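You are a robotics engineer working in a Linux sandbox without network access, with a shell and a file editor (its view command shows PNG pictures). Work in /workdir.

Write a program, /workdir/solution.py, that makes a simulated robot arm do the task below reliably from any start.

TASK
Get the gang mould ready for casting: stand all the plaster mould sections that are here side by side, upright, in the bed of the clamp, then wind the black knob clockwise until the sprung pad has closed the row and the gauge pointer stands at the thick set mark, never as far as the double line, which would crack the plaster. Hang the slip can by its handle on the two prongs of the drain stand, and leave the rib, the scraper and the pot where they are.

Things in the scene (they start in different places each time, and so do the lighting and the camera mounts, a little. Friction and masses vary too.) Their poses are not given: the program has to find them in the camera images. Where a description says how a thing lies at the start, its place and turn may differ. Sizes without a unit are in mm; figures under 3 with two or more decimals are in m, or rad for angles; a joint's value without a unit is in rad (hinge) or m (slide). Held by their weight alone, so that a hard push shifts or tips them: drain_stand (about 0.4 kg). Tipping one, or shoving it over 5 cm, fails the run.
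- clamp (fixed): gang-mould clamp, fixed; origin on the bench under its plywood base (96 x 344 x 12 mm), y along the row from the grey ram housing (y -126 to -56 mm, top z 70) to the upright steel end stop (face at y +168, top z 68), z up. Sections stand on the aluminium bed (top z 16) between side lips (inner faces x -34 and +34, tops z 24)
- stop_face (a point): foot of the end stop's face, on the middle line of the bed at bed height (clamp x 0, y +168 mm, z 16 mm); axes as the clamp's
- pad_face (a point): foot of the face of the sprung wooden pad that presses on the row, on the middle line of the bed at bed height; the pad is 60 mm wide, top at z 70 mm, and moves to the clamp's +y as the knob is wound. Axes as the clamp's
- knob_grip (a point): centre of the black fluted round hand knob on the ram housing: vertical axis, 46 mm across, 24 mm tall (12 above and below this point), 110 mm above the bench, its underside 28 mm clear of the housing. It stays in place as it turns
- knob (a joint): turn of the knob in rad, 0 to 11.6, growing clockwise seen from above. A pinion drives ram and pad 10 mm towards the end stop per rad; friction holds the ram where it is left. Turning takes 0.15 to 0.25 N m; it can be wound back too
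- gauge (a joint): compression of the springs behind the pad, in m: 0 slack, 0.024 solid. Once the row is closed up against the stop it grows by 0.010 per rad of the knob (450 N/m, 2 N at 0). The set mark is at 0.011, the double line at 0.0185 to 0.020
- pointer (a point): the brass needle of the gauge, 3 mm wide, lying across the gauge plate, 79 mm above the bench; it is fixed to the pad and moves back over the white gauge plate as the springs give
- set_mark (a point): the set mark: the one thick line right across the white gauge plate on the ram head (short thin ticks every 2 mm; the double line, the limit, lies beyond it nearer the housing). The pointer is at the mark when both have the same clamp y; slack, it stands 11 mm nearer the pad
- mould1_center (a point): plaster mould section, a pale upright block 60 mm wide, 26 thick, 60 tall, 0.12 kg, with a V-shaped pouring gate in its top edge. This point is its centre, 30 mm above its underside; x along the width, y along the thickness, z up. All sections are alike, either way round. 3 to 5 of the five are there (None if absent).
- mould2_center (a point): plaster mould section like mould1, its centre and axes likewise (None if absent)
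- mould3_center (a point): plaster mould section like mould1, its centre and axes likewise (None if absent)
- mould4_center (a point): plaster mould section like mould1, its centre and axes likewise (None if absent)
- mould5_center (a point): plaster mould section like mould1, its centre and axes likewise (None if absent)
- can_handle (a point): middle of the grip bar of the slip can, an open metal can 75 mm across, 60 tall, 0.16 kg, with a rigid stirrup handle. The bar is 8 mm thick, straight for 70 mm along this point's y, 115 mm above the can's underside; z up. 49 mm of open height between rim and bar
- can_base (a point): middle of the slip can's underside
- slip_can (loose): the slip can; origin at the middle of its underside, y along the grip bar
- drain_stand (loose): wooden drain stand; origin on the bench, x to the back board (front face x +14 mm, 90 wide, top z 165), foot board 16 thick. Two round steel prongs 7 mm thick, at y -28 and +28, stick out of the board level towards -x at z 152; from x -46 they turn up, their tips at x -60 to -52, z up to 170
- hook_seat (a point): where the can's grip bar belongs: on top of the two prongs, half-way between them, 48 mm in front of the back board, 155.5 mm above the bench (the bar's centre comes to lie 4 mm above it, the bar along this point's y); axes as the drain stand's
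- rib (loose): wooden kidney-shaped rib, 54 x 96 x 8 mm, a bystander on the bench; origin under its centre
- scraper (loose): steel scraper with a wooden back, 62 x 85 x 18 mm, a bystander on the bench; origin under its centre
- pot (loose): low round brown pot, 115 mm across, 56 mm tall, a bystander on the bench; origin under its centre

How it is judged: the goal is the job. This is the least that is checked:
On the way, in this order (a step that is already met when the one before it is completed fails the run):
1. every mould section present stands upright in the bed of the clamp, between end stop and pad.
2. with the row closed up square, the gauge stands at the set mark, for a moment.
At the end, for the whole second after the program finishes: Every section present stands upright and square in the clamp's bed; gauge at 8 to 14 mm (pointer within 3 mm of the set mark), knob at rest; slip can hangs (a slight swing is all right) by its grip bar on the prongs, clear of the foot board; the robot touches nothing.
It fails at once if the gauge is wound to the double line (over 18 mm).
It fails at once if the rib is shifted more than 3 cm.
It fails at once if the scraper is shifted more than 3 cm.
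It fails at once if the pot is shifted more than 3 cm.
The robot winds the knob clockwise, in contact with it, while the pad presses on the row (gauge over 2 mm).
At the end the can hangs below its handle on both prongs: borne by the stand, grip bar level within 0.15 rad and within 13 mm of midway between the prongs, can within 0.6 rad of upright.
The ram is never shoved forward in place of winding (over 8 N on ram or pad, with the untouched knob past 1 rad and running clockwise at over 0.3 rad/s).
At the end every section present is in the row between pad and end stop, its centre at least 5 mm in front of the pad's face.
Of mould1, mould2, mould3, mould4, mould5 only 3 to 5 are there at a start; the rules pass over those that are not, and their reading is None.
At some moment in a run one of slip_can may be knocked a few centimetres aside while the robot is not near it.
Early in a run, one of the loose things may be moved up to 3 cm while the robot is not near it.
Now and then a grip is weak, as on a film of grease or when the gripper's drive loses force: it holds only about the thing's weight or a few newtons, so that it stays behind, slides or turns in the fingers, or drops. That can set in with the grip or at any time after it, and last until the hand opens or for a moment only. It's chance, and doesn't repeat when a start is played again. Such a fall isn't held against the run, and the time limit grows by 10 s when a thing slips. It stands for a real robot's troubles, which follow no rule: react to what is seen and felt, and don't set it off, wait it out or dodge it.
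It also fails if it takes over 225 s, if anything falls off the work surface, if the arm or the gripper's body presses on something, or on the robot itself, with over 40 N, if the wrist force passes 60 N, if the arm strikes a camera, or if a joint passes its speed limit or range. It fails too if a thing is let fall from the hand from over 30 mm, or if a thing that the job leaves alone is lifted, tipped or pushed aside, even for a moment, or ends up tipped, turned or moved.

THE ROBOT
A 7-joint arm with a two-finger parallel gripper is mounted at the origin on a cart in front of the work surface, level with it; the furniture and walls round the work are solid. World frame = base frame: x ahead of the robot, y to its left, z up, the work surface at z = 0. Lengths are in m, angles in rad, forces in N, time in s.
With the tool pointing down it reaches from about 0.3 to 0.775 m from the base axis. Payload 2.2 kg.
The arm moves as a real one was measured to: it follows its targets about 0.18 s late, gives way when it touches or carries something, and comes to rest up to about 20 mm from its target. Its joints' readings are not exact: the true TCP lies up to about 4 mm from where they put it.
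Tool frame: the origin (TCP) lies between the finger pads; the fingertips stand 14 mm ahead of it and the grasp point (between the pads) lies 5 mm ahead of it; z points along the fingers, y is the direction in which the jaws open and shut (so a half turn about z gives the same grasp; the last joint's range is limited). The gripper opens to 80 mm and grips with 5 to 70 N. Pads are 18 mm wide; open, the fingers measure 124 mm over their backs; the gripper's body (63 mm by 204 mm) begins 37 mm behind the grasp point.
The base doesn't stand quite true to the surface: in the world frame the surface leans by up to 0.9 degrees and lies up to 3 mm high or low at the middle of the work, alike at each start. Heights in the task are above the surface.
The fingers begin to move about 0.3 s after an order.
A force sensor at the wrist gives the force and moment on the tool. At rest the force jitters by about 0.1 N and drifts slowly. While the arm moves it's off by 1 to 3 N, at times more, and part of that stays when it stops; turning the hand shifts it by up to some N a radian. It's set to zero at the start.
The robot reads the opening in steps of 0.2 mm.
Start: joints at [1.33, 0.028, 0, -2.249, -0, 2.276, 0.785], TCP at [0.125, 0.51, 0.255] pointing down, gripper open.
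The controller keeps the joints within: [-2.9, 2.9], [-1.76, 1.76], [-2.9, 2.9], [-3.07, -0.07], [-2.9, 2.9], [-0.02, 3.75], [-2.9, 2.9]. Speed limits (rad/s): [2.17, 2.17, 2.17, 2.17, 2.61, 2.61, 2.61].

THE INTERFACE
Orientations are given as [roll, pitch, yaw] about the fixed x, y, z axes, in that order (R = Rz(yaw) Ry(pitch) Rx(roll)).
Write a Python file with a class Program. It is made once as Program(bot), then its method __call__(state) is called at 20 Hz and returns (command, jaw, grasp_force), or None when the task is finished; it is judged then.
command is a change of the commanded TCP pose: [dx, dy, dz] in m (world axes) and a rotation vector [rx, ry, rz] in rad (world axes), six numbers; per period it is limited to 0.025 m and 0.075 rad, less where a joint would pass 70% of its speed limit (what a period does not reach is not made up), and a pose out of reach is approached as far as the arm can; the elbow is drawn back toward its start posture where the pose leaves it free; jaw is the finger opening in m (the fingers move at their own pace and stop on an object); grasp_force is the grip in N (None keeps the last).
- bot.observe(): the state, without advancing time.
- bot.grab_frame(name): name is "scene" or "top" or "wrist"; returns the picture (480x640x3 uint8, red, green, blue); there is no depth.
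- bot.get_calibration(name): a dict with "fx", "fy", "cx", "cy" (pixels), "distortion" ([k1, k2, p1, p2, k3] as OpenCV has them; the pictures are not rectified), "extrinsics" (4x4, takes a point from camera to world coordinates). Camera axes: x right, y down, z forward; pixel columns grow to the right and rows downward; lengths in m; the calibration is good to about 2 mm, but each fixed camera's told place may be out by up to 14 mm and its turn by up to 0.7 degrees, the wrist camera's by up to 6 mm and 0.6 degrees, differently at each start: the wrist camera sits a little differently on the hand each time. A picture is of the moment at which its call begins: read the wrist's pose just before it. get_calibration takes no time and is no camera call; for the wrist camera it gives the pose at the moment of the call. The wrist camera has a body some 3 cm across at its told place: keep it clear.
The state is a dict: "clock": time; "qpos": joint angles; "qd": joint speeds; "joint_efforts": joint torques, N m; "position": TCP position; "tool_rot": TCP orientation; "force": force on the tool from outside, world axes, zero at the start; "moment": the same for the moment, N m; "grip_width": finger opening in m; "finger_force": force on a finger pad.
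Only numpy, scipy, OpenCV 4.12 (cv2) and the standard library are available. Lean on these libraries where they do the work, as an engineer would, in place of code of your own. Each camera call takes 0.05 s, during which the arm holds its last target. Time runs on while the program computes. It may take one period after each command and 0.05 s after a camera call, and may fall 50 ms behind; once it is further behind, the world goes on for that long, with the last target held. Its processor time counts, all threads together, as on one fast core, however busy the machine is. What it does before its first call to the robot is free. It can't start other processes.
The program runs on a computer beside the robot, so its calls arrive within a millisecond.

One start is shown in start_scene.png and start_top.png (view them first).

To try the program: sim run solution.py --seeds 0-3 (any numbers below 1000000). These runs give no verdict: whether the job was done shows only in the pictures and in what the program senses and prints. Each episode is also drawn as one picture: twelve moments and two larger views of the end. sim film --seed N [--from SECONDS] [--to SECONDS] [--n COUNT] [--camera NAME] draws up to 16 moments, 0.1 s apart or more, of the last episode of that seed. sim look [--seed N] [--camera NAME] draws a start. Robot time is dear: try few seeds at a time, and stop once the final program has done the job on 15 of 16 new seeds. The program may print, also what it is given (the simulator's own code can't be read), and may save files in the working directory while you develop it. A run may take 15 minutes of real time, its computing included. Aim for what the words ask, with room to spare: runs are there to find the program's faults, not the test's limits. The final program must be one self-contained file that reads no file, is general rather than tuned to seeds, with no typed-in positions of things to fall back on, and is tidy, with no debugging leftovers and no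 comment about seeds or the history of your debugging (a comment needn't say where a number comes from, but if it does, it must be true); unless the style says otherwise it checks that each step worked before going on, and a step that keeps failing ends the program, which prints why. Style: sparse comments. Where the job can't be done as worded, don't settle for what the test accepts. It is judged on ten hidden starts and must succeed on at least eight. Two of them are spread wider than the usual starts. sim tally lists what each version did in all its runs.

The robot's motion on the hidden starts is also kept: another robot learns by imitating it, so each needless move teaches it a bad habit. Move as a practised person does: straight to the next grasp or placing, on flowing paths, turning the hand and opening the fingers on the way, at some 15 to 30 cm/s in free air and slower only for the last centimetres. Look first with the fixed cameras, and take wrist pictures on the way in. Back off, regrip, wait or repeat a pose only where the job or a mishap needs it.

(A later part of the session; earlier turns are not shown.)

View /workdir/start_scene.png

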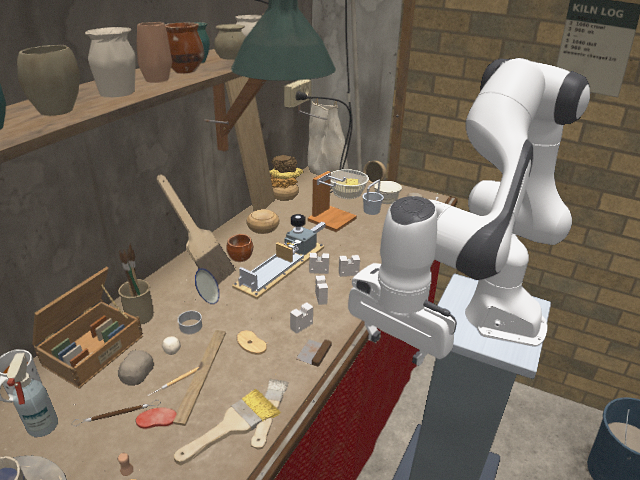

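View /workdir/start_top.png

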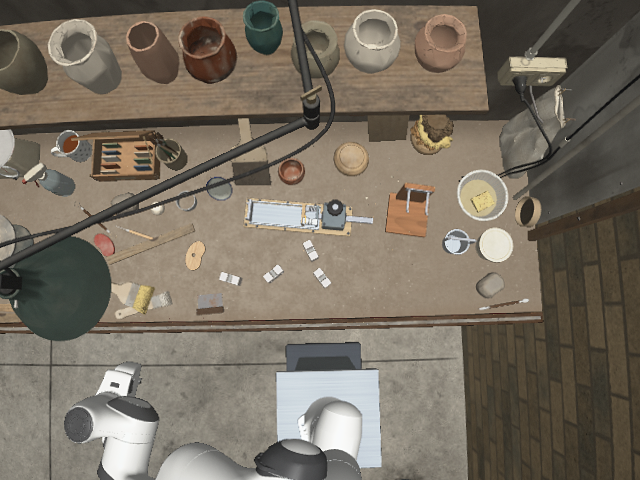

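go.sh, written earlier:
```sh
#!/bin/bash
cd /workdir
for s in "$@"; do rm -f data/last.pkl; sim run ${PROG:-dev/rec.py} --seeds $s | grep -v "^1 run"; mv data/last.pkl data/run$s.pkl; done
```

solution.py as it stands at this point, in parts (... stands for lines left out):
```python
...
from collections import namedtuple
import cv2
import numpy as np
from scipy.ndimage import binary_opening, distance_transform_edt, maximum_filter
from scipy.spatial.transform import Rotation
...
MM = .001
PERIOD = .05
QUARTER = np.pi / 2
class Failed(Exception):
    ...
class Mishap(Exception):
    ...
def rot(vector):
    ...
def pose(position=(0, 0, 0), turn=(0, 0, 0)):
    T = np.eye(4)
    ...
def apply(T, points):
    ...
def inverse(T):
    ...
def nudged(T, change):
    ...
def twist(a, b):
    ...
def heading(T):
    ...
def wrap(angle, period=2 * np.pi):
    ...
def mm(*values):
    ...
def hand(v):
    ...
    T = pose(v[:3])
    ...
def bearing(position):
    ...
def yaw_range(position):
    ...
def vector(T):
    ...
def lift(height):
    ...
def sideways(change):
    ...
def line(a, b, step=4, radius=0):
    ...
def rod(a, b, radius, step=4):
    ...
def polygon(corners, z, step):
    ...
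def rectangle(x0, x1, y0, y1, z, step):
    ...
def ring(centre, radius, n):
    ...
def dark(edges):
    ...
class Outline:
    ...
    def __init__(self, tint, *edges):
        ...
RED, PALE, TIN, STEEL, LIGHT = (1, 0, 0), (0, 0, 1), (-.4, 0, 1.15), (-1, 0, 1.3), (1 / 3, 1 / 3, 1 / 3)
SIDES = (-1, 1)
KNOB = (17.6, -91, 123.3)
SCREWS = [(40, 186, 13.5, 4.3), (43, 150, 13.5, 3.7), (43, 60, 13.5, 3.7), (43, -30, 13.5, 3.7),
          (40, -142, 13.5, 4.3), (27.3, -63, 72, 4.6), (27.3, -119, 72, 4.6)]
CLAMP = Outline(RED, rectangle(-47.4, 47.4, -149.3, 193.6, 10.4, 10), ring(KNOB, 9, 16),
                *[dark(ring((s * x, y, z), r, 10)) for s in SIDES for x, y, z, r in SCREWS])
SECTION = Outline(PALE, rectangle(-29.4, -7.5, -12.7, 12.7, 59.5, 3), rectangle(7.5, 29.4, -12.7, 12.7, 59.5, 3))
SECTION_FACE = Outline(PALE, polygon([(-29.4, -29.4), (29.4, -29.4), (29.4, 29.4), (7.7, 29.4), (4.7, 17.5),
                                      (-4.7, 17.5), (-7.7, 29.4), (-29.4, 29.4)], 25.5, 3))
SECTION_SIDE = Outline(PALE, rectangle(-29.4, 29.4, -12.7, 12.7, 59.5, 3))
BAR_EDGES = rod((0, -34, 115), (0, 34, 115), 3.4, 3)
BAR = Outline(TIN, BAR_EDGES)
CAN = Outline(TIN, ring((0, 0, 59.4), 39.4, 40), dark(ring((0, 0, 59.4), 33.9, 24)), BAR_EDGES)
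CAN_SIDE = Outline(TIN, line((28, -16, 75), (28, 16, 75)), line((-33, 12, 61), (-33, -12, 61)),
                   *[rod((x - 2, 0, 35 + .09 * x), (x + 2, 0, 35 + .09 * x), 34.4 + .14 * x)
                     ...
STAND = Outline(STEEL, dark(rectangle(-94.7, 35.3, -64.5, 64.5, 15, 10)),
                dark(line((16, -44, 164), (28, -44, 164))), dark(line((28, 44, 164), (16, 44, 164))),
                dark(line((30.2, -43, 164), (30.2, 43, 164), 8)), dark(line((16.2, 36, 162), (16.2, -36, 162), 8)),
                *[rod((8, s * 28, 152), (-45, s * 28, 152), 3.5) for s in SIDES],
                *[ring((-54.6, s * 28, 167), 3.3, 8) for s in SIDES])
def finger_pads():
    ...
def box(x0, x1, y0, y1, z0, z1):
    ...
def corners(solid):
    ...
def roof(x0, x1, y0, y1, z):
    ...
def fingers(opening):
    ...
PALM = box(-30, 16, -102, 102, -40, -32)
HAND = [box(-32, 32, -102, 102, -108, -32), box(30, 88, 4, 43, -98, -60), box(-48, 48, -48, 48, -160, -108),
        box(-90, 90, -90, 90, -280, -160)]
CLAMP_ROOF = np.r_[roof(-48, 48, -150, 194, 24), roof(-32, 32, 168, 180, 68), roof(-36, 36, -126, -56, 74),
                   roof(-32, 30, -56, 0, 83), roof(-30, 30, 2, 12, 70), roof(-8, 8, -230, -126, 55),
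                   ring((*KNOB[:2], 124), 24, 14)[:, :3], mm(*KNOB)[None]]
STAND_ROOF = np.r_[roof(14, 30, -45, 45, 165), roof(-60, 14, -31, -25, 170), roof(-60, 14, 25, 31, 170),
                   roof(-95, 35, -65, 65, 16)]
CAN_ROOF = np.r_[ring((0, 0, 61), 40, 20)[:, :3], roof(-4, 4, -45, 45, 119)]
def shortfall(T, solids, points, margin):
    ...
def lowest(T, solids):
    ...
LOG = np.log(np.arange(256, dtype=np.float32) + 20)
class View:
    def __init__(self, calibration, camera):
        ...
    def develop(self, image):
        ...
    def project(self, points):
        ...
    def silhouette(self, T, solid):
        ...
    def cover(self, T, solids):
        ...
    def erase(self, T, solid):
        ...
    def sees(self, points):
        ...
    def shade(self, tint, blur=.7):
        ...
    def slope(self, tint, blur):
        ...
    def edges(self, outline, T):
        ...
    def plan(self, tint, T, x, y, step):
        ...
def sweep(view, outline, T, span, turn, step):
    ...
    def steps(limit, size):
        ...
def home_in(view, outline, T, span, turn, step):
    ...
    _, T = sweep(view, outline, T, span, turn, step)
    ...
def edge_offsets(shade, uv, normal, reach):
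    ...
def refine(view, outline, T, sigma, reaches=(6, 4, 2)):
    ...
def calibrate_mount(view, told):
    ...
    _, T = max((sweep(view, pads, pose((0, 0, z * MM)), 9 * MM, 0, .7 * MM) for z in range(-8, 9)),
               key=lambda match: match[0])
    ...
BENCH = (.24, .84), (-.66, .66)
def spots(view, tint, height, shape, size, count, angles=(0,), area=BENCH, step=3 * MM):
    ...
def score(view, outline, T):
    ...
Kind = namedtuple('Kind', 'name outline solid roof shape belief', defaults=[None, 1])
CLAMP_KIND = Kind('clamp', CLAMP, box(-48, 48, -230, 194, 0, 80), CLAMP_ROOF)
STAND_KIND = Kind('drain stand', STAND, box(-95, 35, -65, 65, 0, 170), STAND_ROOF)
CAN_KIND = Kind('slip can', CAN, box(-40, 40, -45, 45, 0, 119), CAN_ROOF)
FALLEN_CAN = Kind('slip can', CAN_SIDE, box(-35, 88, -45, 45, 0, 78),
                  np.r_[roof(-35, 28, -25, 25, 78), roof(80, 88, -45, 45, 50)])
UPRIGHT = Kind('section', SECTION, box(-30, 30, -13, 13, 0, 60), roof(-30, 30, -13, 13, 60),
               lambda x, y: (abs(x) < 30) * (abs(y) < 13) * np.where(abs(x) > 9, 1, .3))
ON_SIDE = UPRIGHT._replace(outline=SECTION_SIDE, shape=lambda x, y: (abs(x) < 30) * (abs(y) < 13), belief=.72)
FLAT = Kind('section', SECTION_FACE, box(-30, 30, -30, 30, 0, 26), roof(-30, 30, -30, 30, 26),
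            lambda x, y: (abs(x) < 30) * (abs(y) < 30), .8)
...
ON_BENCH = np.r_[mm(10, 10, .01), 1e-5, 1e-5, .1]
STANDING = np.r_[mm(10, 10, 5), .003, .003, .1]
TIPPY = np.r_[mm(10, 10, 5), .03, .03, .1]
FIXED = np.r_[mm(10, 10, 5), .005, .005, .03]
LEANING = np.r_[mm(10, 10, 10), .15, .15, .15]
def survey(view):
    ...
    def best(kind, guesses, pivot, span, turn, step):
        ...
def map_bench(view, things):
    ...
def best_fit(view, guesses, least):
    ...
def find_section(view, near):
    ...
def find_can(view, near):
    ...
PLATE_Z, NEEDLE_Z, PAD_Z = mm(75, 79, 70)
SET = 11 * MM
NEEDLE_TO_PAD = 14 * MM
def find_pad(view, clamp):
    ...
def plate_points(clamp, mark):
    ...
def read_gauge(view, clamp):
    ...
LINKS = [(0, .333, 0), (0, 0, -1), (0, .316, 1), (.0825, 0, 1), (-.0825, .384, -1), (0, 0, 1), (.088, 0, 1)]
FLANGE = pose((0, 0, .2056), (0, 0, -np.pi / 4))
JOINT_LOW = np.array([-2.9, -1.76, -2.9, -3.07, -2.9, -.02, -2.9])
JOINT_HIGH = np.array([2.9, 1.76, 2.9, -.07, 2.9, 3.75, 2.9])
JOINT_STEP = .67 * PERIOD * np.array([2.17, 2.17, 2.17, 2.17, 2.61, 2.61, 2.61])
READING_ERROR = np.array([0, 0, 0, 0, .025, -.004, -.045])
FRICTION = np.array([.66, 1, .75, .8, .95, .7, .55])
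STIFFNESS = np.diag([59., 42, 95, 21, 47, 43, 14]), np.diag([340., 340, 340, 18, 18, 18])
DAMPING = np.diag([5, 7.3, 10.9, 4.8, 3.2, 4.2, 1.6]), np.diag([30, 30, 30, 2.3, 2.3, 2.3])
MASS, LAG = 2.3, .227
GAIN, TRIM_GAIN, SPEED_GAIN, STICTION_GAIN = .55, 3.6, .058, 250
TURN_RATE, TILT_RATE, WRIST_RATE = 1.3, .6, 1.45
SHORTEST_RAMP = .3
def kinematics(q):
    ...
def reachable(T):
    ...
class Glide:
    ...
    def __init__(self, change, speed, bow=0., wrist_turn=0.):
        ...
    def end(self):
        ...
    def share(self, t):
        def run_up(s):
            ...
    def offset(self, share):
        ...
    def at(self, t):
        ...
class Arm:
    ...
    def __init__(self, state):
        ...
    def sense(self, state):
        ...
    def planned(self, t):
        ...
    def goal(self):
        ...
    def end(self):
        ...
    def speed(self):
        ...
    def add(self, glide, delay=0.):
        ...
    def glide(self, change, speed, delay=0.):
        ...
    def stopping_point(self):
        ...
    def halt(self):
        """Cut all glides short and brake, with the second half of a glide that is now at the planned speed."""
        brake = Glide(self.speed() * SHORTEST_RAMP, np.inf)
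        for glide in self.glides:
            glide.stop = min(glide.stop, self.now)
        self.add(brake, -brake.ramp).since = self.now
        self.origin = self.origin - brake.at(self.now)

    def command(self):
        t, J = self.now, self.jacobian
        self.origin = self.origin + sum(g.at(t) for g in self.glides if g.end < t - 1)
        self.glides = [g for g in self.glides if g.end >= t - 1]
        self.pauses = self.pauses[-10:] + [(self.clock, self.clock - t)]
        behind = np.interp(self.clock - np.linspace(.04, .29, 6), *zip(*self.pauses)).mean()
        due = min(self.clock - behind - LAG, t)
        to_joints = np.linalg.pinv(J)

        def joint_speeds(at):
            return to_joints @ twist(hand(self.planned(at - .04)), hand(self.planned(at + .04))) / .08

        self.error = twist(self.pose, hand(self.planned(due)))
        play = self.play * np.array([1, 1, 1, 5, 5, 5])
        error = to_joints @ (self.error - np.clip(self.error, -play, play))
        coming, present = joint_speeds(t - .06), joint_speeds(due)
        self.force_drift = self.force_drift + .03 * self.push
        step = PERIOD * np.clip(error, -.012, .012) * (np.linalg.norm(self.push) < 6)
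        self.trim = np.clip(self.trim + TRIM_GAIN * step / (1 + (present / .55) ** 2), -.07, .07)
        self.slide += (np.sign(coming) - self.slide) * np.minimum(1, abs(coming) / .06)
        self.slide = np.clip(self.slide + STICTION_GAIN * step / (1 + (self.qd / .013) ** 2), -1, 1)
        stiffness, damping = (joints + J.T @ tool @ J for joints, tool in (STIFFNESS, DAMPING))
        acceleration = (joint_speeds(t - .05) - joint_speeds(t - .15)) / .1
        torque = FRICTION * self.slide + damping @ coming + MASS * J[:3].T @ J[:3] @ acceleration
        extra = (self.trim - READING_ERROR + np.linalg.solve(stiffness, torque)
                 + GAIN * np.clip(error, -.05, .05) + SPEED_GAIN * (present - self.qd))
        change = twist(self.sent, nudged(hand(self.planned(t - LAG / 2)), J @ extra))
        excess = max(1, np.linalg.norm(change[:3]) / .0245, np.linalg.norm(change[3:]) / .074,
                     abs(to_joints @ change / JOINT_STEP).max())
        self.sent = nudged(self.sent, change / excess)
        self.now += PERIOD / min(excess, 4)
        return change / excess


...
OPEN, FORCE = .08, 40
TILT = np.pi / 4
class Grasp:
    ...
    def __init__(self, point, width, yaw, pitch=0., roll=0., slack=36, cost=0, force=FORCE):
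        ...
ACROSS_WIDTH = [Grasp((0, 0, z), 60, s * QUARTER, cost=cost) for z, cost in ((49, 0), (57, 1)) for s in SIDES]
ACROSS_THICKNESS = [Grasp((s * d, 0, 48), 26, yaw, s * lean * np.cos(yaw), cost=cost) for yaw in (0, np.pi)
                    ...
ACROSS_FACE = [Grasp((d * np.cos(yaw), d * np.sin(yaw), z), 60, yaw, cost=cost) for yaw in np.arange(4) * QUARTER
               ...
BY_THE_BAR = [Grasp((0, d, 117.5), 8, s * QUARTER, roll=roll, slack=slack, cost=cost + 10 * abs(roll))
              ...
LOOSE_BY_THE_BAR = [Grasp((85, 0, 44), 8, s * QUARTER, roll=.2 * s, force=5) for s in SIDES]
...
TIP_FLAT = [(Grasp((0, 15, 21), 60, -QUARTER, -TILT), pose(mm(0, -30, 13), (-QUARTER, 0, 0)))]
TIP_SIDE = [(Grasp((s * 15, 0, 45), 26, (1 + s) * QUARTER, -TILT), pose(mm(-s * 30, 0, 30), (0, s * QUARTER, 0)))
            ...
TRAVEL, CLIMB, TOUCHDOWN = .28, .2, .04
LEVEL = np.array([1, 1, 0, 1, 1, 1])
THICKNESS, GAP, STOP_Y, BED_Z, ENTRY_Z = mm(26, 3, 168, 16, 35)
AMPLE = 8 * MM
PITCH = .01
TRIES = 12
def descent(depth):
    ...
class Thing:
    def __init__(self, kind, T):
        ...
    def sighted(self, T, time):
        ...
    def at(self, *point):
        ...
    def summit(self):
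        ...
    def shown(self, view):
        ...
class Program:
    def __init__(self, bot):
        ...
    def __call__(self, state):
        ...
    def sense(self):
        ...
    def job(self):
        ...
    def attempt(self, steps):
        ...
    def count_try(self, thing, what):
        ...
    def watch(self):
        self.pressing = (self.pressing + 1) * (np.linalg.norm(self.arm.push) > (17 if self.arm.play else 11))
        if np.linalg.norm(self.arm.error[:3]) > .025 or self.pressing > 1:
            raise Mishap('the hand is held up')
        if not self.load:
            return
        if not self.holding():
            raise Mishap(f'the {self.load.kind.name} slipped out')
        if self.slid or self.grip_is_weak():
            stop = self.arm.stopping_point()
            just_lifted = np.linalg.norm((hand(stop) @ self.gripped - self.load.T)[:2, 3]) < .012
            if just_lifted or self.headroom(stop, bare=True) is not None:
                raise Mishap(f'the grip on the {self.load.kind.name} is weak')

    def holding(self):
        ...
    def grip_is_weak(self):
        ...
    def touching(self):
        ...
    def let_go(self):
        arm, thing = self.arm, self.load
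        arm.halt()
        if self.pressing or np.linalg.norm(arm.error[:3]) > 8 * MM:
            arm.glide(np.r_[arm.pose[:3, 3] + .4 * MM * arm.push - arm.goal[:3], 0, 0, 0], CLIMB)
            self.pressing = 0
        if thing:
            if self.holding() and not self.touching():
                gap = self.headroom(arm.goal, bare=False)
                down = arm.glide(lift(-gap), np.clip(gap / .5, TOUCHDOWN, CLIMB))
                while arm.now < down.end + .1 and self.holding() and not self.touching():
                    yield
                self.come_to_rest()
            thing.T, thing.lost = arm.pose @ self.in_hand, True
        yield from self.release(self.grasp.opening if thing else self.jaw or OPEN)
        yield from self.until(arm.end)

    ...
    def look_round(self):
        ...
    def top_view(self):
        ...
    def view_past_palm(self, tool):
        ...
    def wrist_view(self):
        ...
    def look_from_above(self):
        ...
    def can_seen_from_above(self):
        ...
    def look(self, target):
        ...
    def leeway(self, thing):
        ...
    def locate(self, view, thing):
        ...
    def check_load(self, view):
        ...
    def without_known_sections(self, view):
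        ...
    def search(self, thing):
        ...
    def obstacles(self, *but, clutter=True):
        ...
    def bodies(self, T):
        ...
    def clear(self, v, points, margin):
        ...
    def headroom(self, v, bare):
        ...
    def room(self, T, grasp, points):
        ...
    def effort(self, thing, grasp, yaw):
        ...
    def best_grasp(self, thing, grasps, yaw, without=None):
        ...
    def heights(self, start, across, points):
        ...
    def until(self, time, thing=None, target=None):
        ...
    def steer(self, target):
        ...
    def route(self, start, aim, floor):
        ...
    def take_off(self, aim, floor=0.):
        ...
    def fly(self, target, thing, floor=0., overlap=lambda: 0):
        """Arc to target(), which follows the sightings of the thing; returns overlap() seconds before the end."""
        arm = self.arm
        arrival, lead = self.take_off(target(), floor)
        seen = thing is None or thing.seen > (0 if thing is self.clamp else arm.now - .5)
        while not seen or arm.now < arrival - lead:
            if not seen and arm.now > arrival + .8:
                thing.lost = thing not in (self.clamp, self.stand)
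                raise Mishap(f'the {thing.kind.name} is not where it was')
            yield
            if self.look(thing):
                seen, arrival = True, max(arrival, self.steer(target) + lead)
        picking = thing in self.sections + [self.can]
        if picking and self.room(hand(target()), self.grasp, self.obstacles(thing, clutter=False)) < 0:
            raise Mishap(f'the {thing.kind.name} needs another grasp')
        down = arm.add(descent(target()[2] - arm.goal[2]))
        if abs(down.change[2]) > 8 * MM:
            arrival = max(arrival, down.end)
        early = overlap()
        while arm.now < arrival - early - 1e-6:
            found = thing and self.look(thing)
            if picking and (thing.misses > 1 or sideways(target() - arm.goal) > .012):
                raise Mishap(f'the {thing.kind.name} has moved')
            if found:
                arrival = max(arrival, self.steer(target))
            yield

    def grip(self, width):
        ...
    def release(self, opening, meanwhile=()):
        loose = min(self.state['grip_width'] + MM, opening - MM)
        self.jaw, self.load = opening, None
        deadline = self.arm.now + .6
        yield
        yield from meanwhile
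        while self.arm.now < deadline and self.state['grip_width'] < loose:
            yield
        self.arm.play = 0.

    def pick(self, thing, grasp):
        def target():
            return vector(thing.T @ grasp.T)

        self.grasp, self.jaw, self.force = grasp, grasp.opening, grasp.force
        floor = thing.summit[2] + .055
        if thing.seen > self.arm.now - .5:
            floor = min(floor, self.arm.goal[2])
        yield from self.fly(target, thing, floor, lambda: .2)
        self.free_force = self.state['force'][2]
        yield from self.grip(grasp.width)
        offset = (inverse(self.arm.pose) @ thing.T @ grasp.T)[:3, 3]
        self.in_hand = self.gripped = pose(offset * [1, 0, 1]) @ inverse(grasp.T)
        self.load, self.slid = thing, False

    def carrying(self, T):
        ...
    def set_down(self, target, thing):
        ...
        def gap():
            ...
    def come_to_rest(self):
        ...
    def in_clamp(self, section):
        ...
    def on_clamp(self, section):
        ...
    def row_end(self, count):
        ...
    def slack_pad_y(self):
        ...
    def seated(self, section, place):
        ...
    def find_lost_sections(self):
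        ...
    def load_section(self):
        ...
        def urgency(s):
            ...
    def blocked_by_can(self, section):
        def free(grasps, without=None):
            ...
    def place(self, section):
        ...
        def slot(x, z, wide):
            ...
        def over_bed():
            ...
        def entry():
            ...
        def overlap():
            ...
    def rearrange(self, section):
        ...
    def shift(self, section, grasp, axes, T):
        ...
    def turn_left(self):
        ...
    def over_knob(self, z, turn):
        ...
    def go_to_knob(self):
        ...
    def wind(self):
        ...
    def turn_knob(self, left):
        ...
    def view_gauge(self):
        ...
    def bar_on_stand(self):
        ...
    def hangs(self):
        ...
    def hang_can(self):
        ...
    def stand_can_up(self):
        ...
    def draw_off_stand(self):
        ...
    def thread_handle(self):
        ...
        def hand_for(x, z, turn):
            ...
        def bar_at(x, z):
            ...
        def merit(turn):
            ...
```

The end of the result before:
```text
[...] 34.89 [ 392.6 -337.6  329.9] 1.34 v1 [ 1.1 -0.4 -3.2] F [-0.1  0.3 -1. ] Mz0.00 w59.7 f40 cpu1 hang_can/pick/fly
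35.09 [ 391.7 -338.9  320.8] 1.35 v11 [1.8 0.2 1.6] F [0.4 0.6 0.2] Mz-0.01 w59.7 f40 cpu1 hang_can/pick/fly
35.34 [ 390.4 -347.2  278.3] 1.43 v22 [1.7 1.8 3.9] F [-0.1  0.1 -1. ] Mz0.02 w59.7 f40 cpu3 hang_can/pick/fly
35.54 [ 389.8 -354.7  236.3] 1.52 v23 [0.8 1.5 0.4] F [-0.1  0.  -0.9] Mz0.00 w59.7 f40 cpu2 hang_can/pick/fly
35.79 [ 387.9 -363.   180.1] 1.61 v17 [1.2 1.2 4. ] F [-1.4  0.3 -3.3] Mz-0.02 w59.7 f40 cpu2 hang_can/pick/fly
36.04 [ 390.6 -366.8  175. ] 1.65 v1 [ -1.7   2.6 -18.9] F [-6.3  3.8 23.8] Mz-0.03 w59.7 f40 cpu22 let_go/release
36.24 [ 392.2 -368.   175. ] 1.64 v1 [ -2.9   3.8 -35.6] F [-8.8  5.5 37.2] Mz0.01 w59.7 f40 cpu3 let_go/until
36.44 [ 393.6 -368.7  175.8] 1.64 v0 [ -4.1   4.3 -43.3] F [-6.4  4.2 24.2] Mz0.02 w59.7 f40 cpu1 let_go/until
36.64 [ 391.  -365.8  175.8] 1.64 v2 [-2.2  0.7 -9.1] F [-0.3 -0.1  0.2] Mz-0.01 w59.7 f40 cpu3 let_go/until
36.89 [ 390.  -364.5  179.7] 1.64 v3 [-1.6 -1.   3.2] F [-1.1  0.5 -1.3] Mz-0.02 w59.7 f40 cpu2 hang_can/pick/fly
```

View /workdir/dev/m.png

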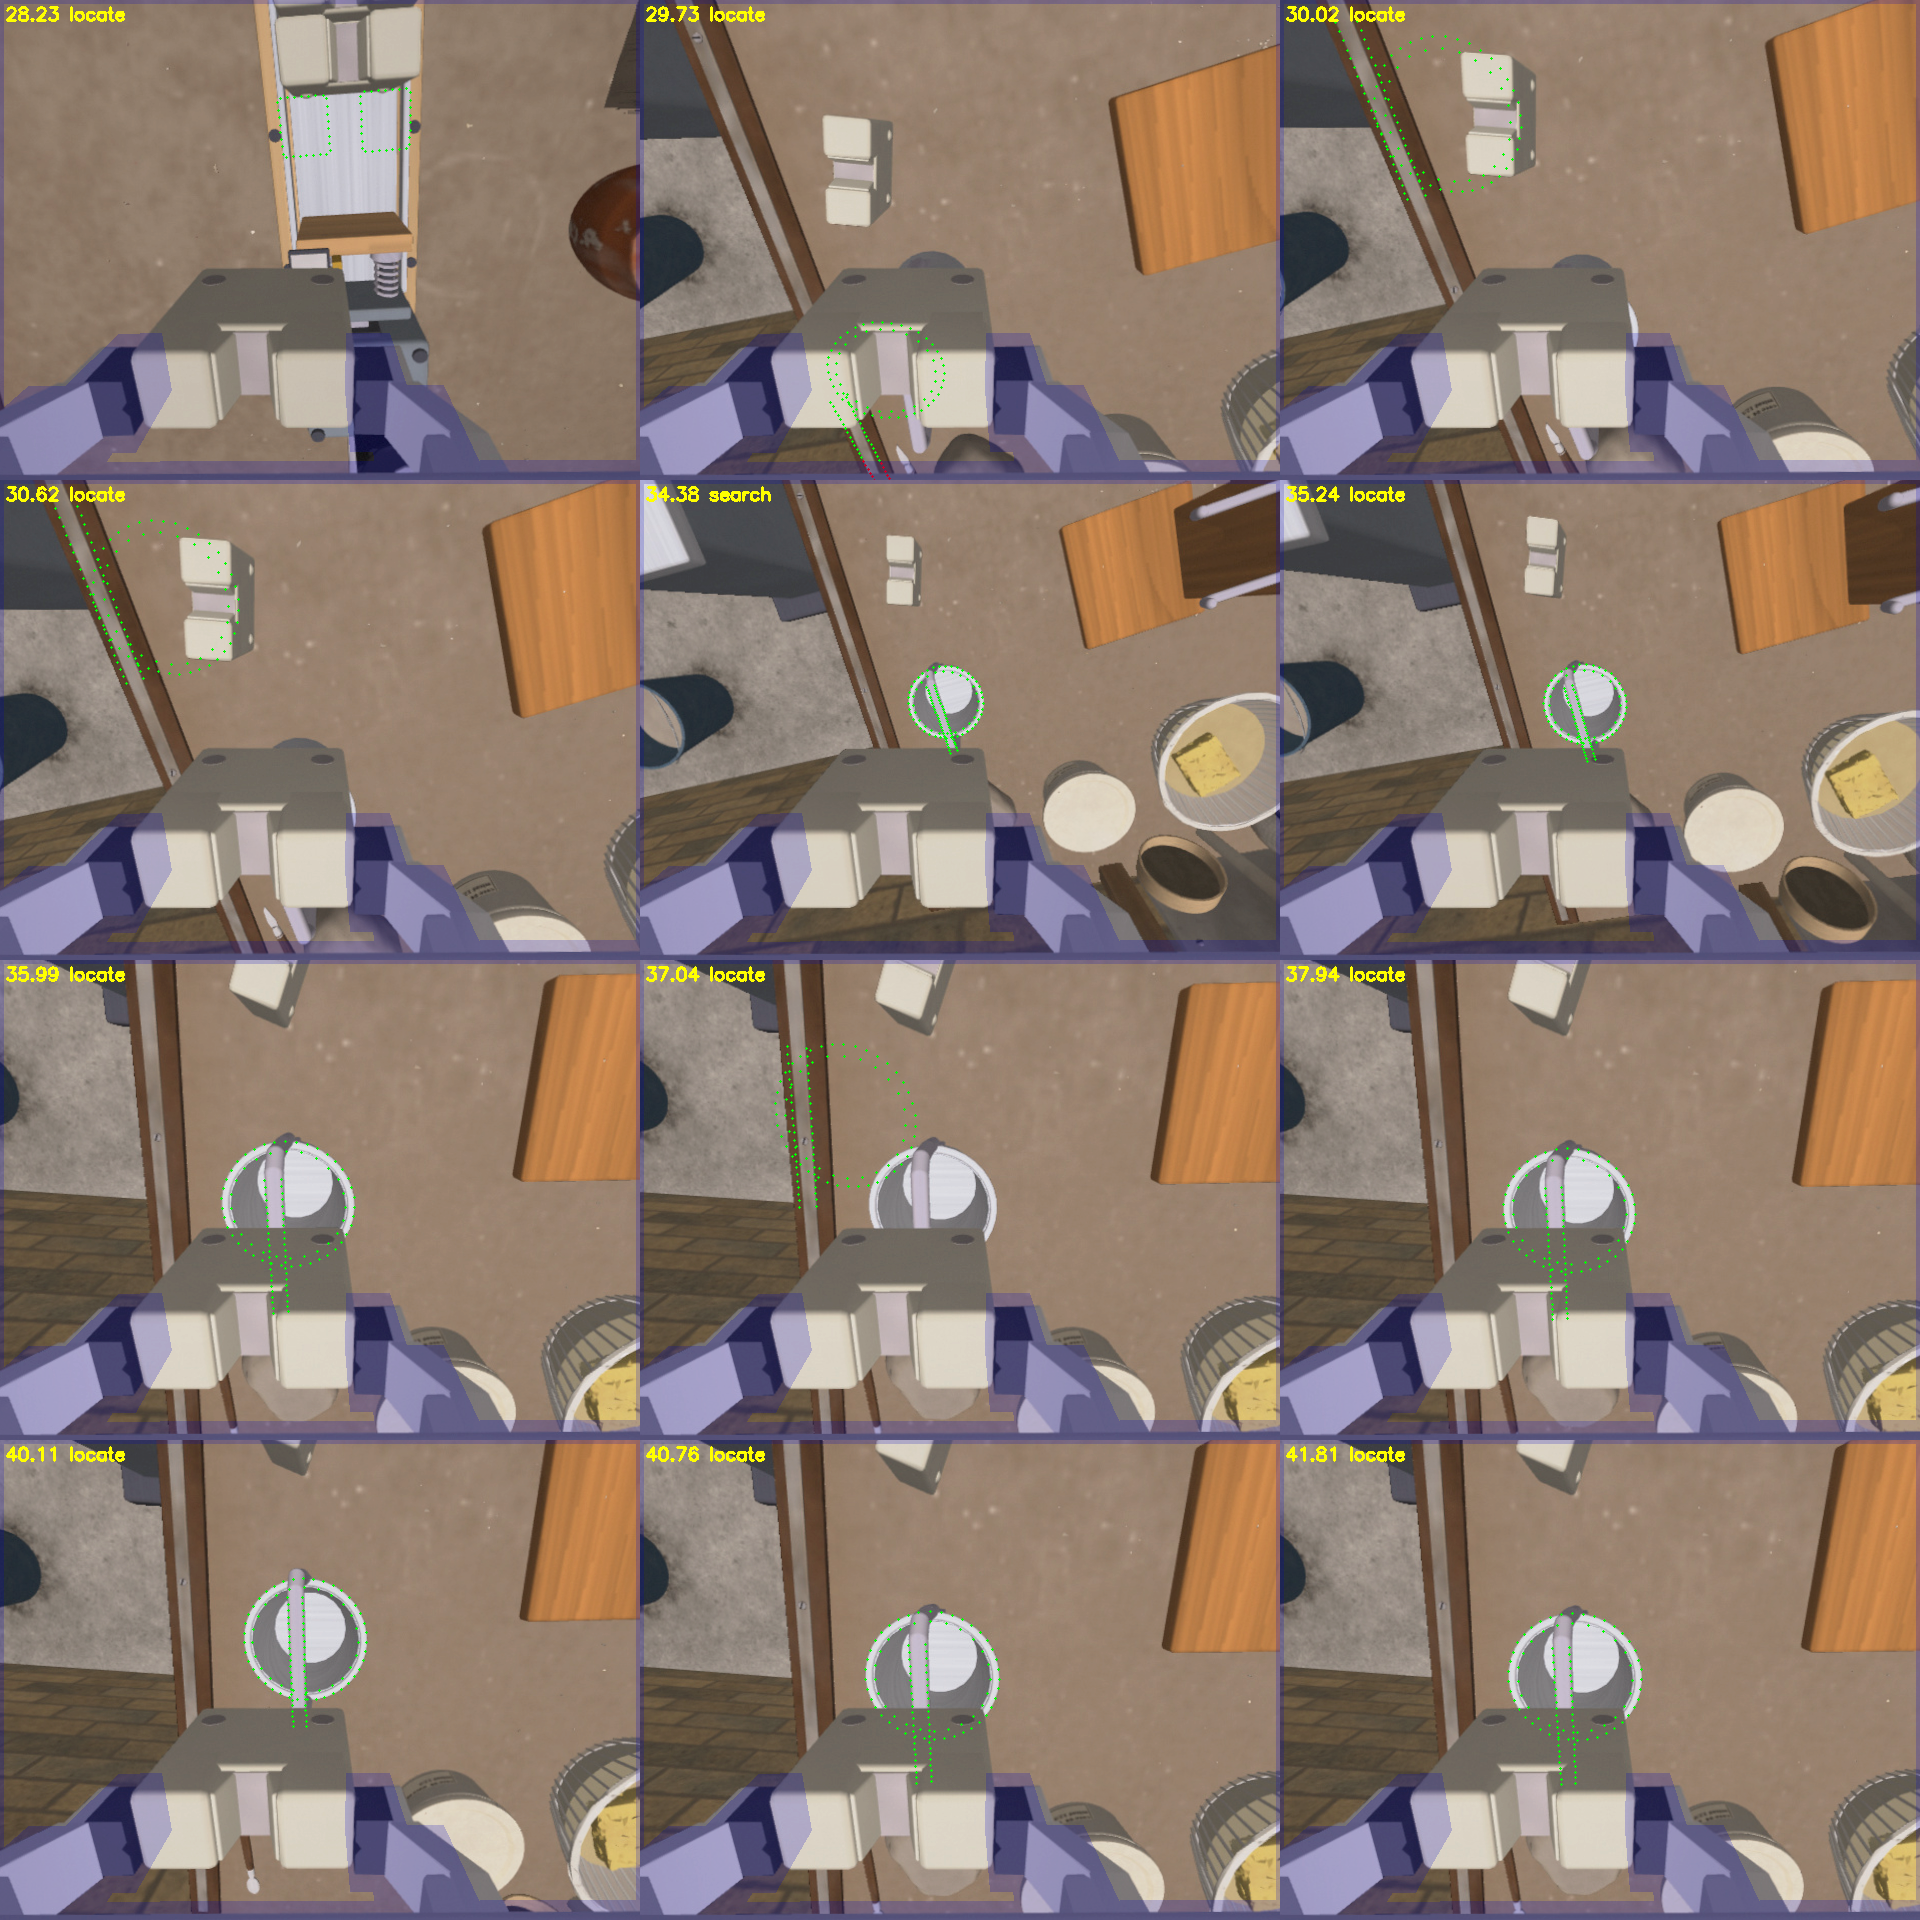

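```bash
cd /workdir && python3 - <<'E'
exec(open('dev/ed.py').read())
rep("""        if self.pressing or np.linalg.norm(arm.error[:3]) > 8 * MM:
            arm.glide(np.r_[arm.pose[:3, 3] + .4 * MM * arm.push - arm.goal[:3], 0, 0, 0], CLIMB)
            self.pressing = 0
""","")
rep("""self.pressing > 1:
            raise Mishap""","""self.pressing > 1:
            self.pressing = 0
            self.arm.give_way()
            raise Mishap""")
rep("""    def command(self):
""","""    def give_way(self):
        self.origin, self.glides = vector(self.pose), []
        self.glide(np.r_[np.clip(self.push, -15, 15) * .3 * MM, 0, 0, 0], CLIMB)

    def command(self):
""")
rep("""        self.grasp, self.jaw, self.force = grasp, grasp.opening, grasp.force
""","""        self.grasp, self.jaw, self.force = grasp, max(self.jaw, grasp.opening), grasp.force
""")
rep("""        arrival, lead = self.take_off(target(), floor)
""","""        arrival, lead = self.take_off(target(), floor)
        picking, risen = thing in self.sections + [self.can], min(arm.now + .6, arrival - lead - PERIOD)
""")
rep("""            yield
            if self.look(thing):
                seen, arrival = True, max(arrival, self.steer(target) + lead)
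        picking = thing in self.sections + [self.can]
        if picking and self.room(hand(target()), self.grasp, self.obstacles(thing, clutter=False)) < 0:
            raise Mishap(f'the {thing.kind.name} needs another grasp')
""","""            if picking and arm.now > risen:
                self.jaw = self.grasp.opening
            yield
            if self.look(thing):
                seen, arrival = True, max(arrival, self.steer(target) + lead)
        if picking:
            self.jaw = self.grasp.opening
            if self.room(hand(target()), self.grasp, self.obstacles(thing, clutter=False)) < 0:
                raise Mishap(f'the {thing.kind.name} needs another grasp')
""")
rep("min(arm.now + .6, arrival - lead - PERIOD)","arm.now + .6")
save()
E
dev/go.sh 6 20
```

```text
seed 6: ran (54.74 s, 0.49 s of it while the program computed)
  peaks (forces smoothed over 0.04 s; joint_speed as a share of its limit): {'wrist_N': 7.45, 'joint_speed': 0.62}
  printed:
    39.6 s: the grip on the section is weak
    Done: 5 sections clamped, gauge at 10.9 mm, can hung
seed 6 drawn, picture: /workdir/pics/film_60_6.png
seed 20: ran (49.32 s, 0.47 s of it while the program computed)
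  peaks (forces smoothed over 0.04 s; joint_speed as a share of its limit): {'wrist_N': 8.54, 'joint_speed': 0.55}
  printed:
    Done: 3 sections clamped, gauge at 11.5 mm, can hung
seed 20 drawn, picture: /workdir/pics/film_61_20.png
```

View /workdir/pics/film_60_6.png

```bash
cd /workdir && python3 dev/show.py 6 phases | awk '$1>26'; python3 dev/show.py 20 phases | grep -v "grip\|release"
```

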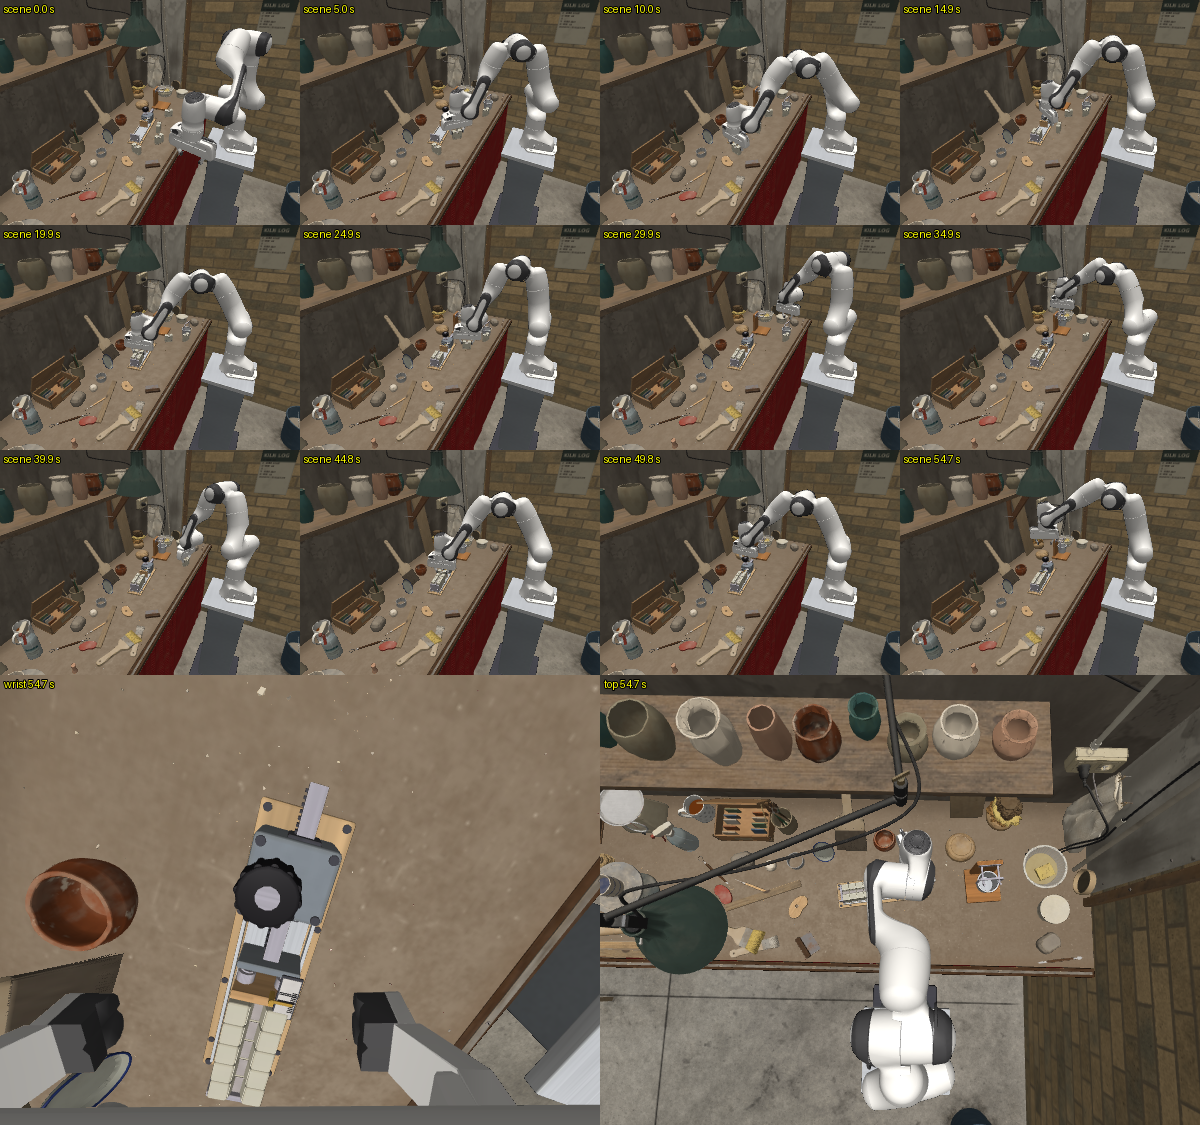

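```text
26.89 load_section/place/release [ 1.  -1.4 -0.3]
27.24 load_section/hang_can/pick/fly [-0.2 -0.6 -1.6]
30.40 load_section/hang_can/pick/grip/until [-0.9 -0.8  0.6]
30.75 load_section/hang_can/pick/grip [ 0.  -0.1  1.1]
31.20 load_section/hang_can/thread_handle/fly [-0.3 -0.3  1.5]
32.90 load_section/hang_can/thread_handle/until [-0.  -0.7 -1.2]
33.55 load_section/hang_can/thread_handle [ 1.1  0.5 -1. ]
34.45 load_section/hang_can/thread_handle/set_down [ 0.1 -0.1  0.5]
35.70 load_section/hang_can/release [ 0.   0.1 -0.3]
36.05 load_section/hang_can/until [-0.5  0.3 -2.8]
36.55 load_section/hang_can [-1.4  0.4  3.3]
36.65 load_section/pick/fly [-1.1  0.   3.4]
38.85 load_section/pick/grip/until [ 1.3 -0.7  0.4]
39.20 load_section/pick/grip [0.2 0.2 2.8]
39.45 load_section/place/fly [-0.5  0.6  2.9]
39.65 let_go [-0.5  0.6  2.8]
40.40 let_go/release [ 1.  -0.4 -3.6]
40.80 load_section/pick/fly [ 1.6 -0.7 -1.2]
41.20 load_section/pick/grip/until [ 1.  -0.1 -0.6]
41.55 load_section/pick/grip [-1.6 -0.3  1.1]
41.80 load_section/place/fly [-0.6 -0.5 -0.1]
43.35 load_section/place/until [-1.1  1.2  0.4]
44.15 load_section/place/set_down [-2.  -0.7  0.6]
45.20 load_section/place/release [ 0.1  1.9 -0.8]
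45.30 load_section/place/release/look_from_above [-0.5  1.3 -2.5]
45.35 load_section/place/release [-0.7  1.1 -3.2]
45.55 load_section/go_to_knob/fly [-0.8  1.2 -4.3]
47.60 wind/turn_knob/grip/until [ 1.2  0.1 -0. ]
47.95 wind/turn_knob/grip [ 0.1 -0.3  0.6]
48.35 wind/turn_knob [-0.7 -0.3  0.4]
51.80 wind/turn_knob/release [ 0.3 -0.9  0.2]
51.90 wind/turn_knob/release/look_from_above [ 0.2 -1.   0.2]
51.95 wind/turn_knob/release [ 0.2 -1.   0.2]
52.15 wind/view_gauge [ 0.1 -1.   0.2]
53.00  [ 0.8 -0.5 -4.1]
0.38  [-0. -0. -0.]
0.43 load_section/pick/fly [-0. -0. -0.]
4.58 load_section/place/fly [ 0.  -0.9  0.5]
5.43 load_section/place/until [-0.4  1.5 -1.8]
6.23 load_section/place/set_down [ 0.  -0.6 -0.8]
7.68 load_section/pick/fly [-0.1 -0.4 -1. ]
10.43 load_section/place/fly [-0.6 -0.1  1.4]
11.48 load_section/place/until [ 3.3 -0.8 -1.7]
12.28 load_section/place/set_down [-1.6 -1.6  0.1]
13.83 load_section/hang_can/pick/fly [-0.2 -0.2 -1.1]
18.34 load_section/hang_can/thread_handle/fly [-0.  -0.6  1.6]
19.64 load_section/hang_can/thread_handle/until [-0.3  2.1  3.1]
20.29 load_section/hang_can/thread_handle [ 2.1 -1.2 -2.5]
21.19 load_section/hang_can/thread_handle/set_down [ 0.3 -0.2  0.3]
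22.74 load_section/hang_can/until [-0.7  0.6 -2.9]
23.24 load_section/hang_can [-1.2  0.5  3.2]
23.34 load_section/pick/fly [-0.9  0.1  3.2]
25.84 load_section/place/fly [-1.4  0.5  2. ]
27.44 load_section/place/until [ 0.9  1.4 -1.6]
28.24 load_section/place/set_down [-3.2 -0.5  0.3]
29.74 load_section/go_to_knob/fly [-0.2  0.2 -1.1]
33.09 wind/turn_knob [-0.1 -0.5  0.5]
37.49 wind/turn_knob/until [ 0.5 -0.8  0.5]
42.14 wind/turn_knob [ 0.9 -0.2  2.2]
46.54 wind/view_gauge [0.1 0.3 2.1]
47.59  [ 1.6 -0.9 -5.2]
```

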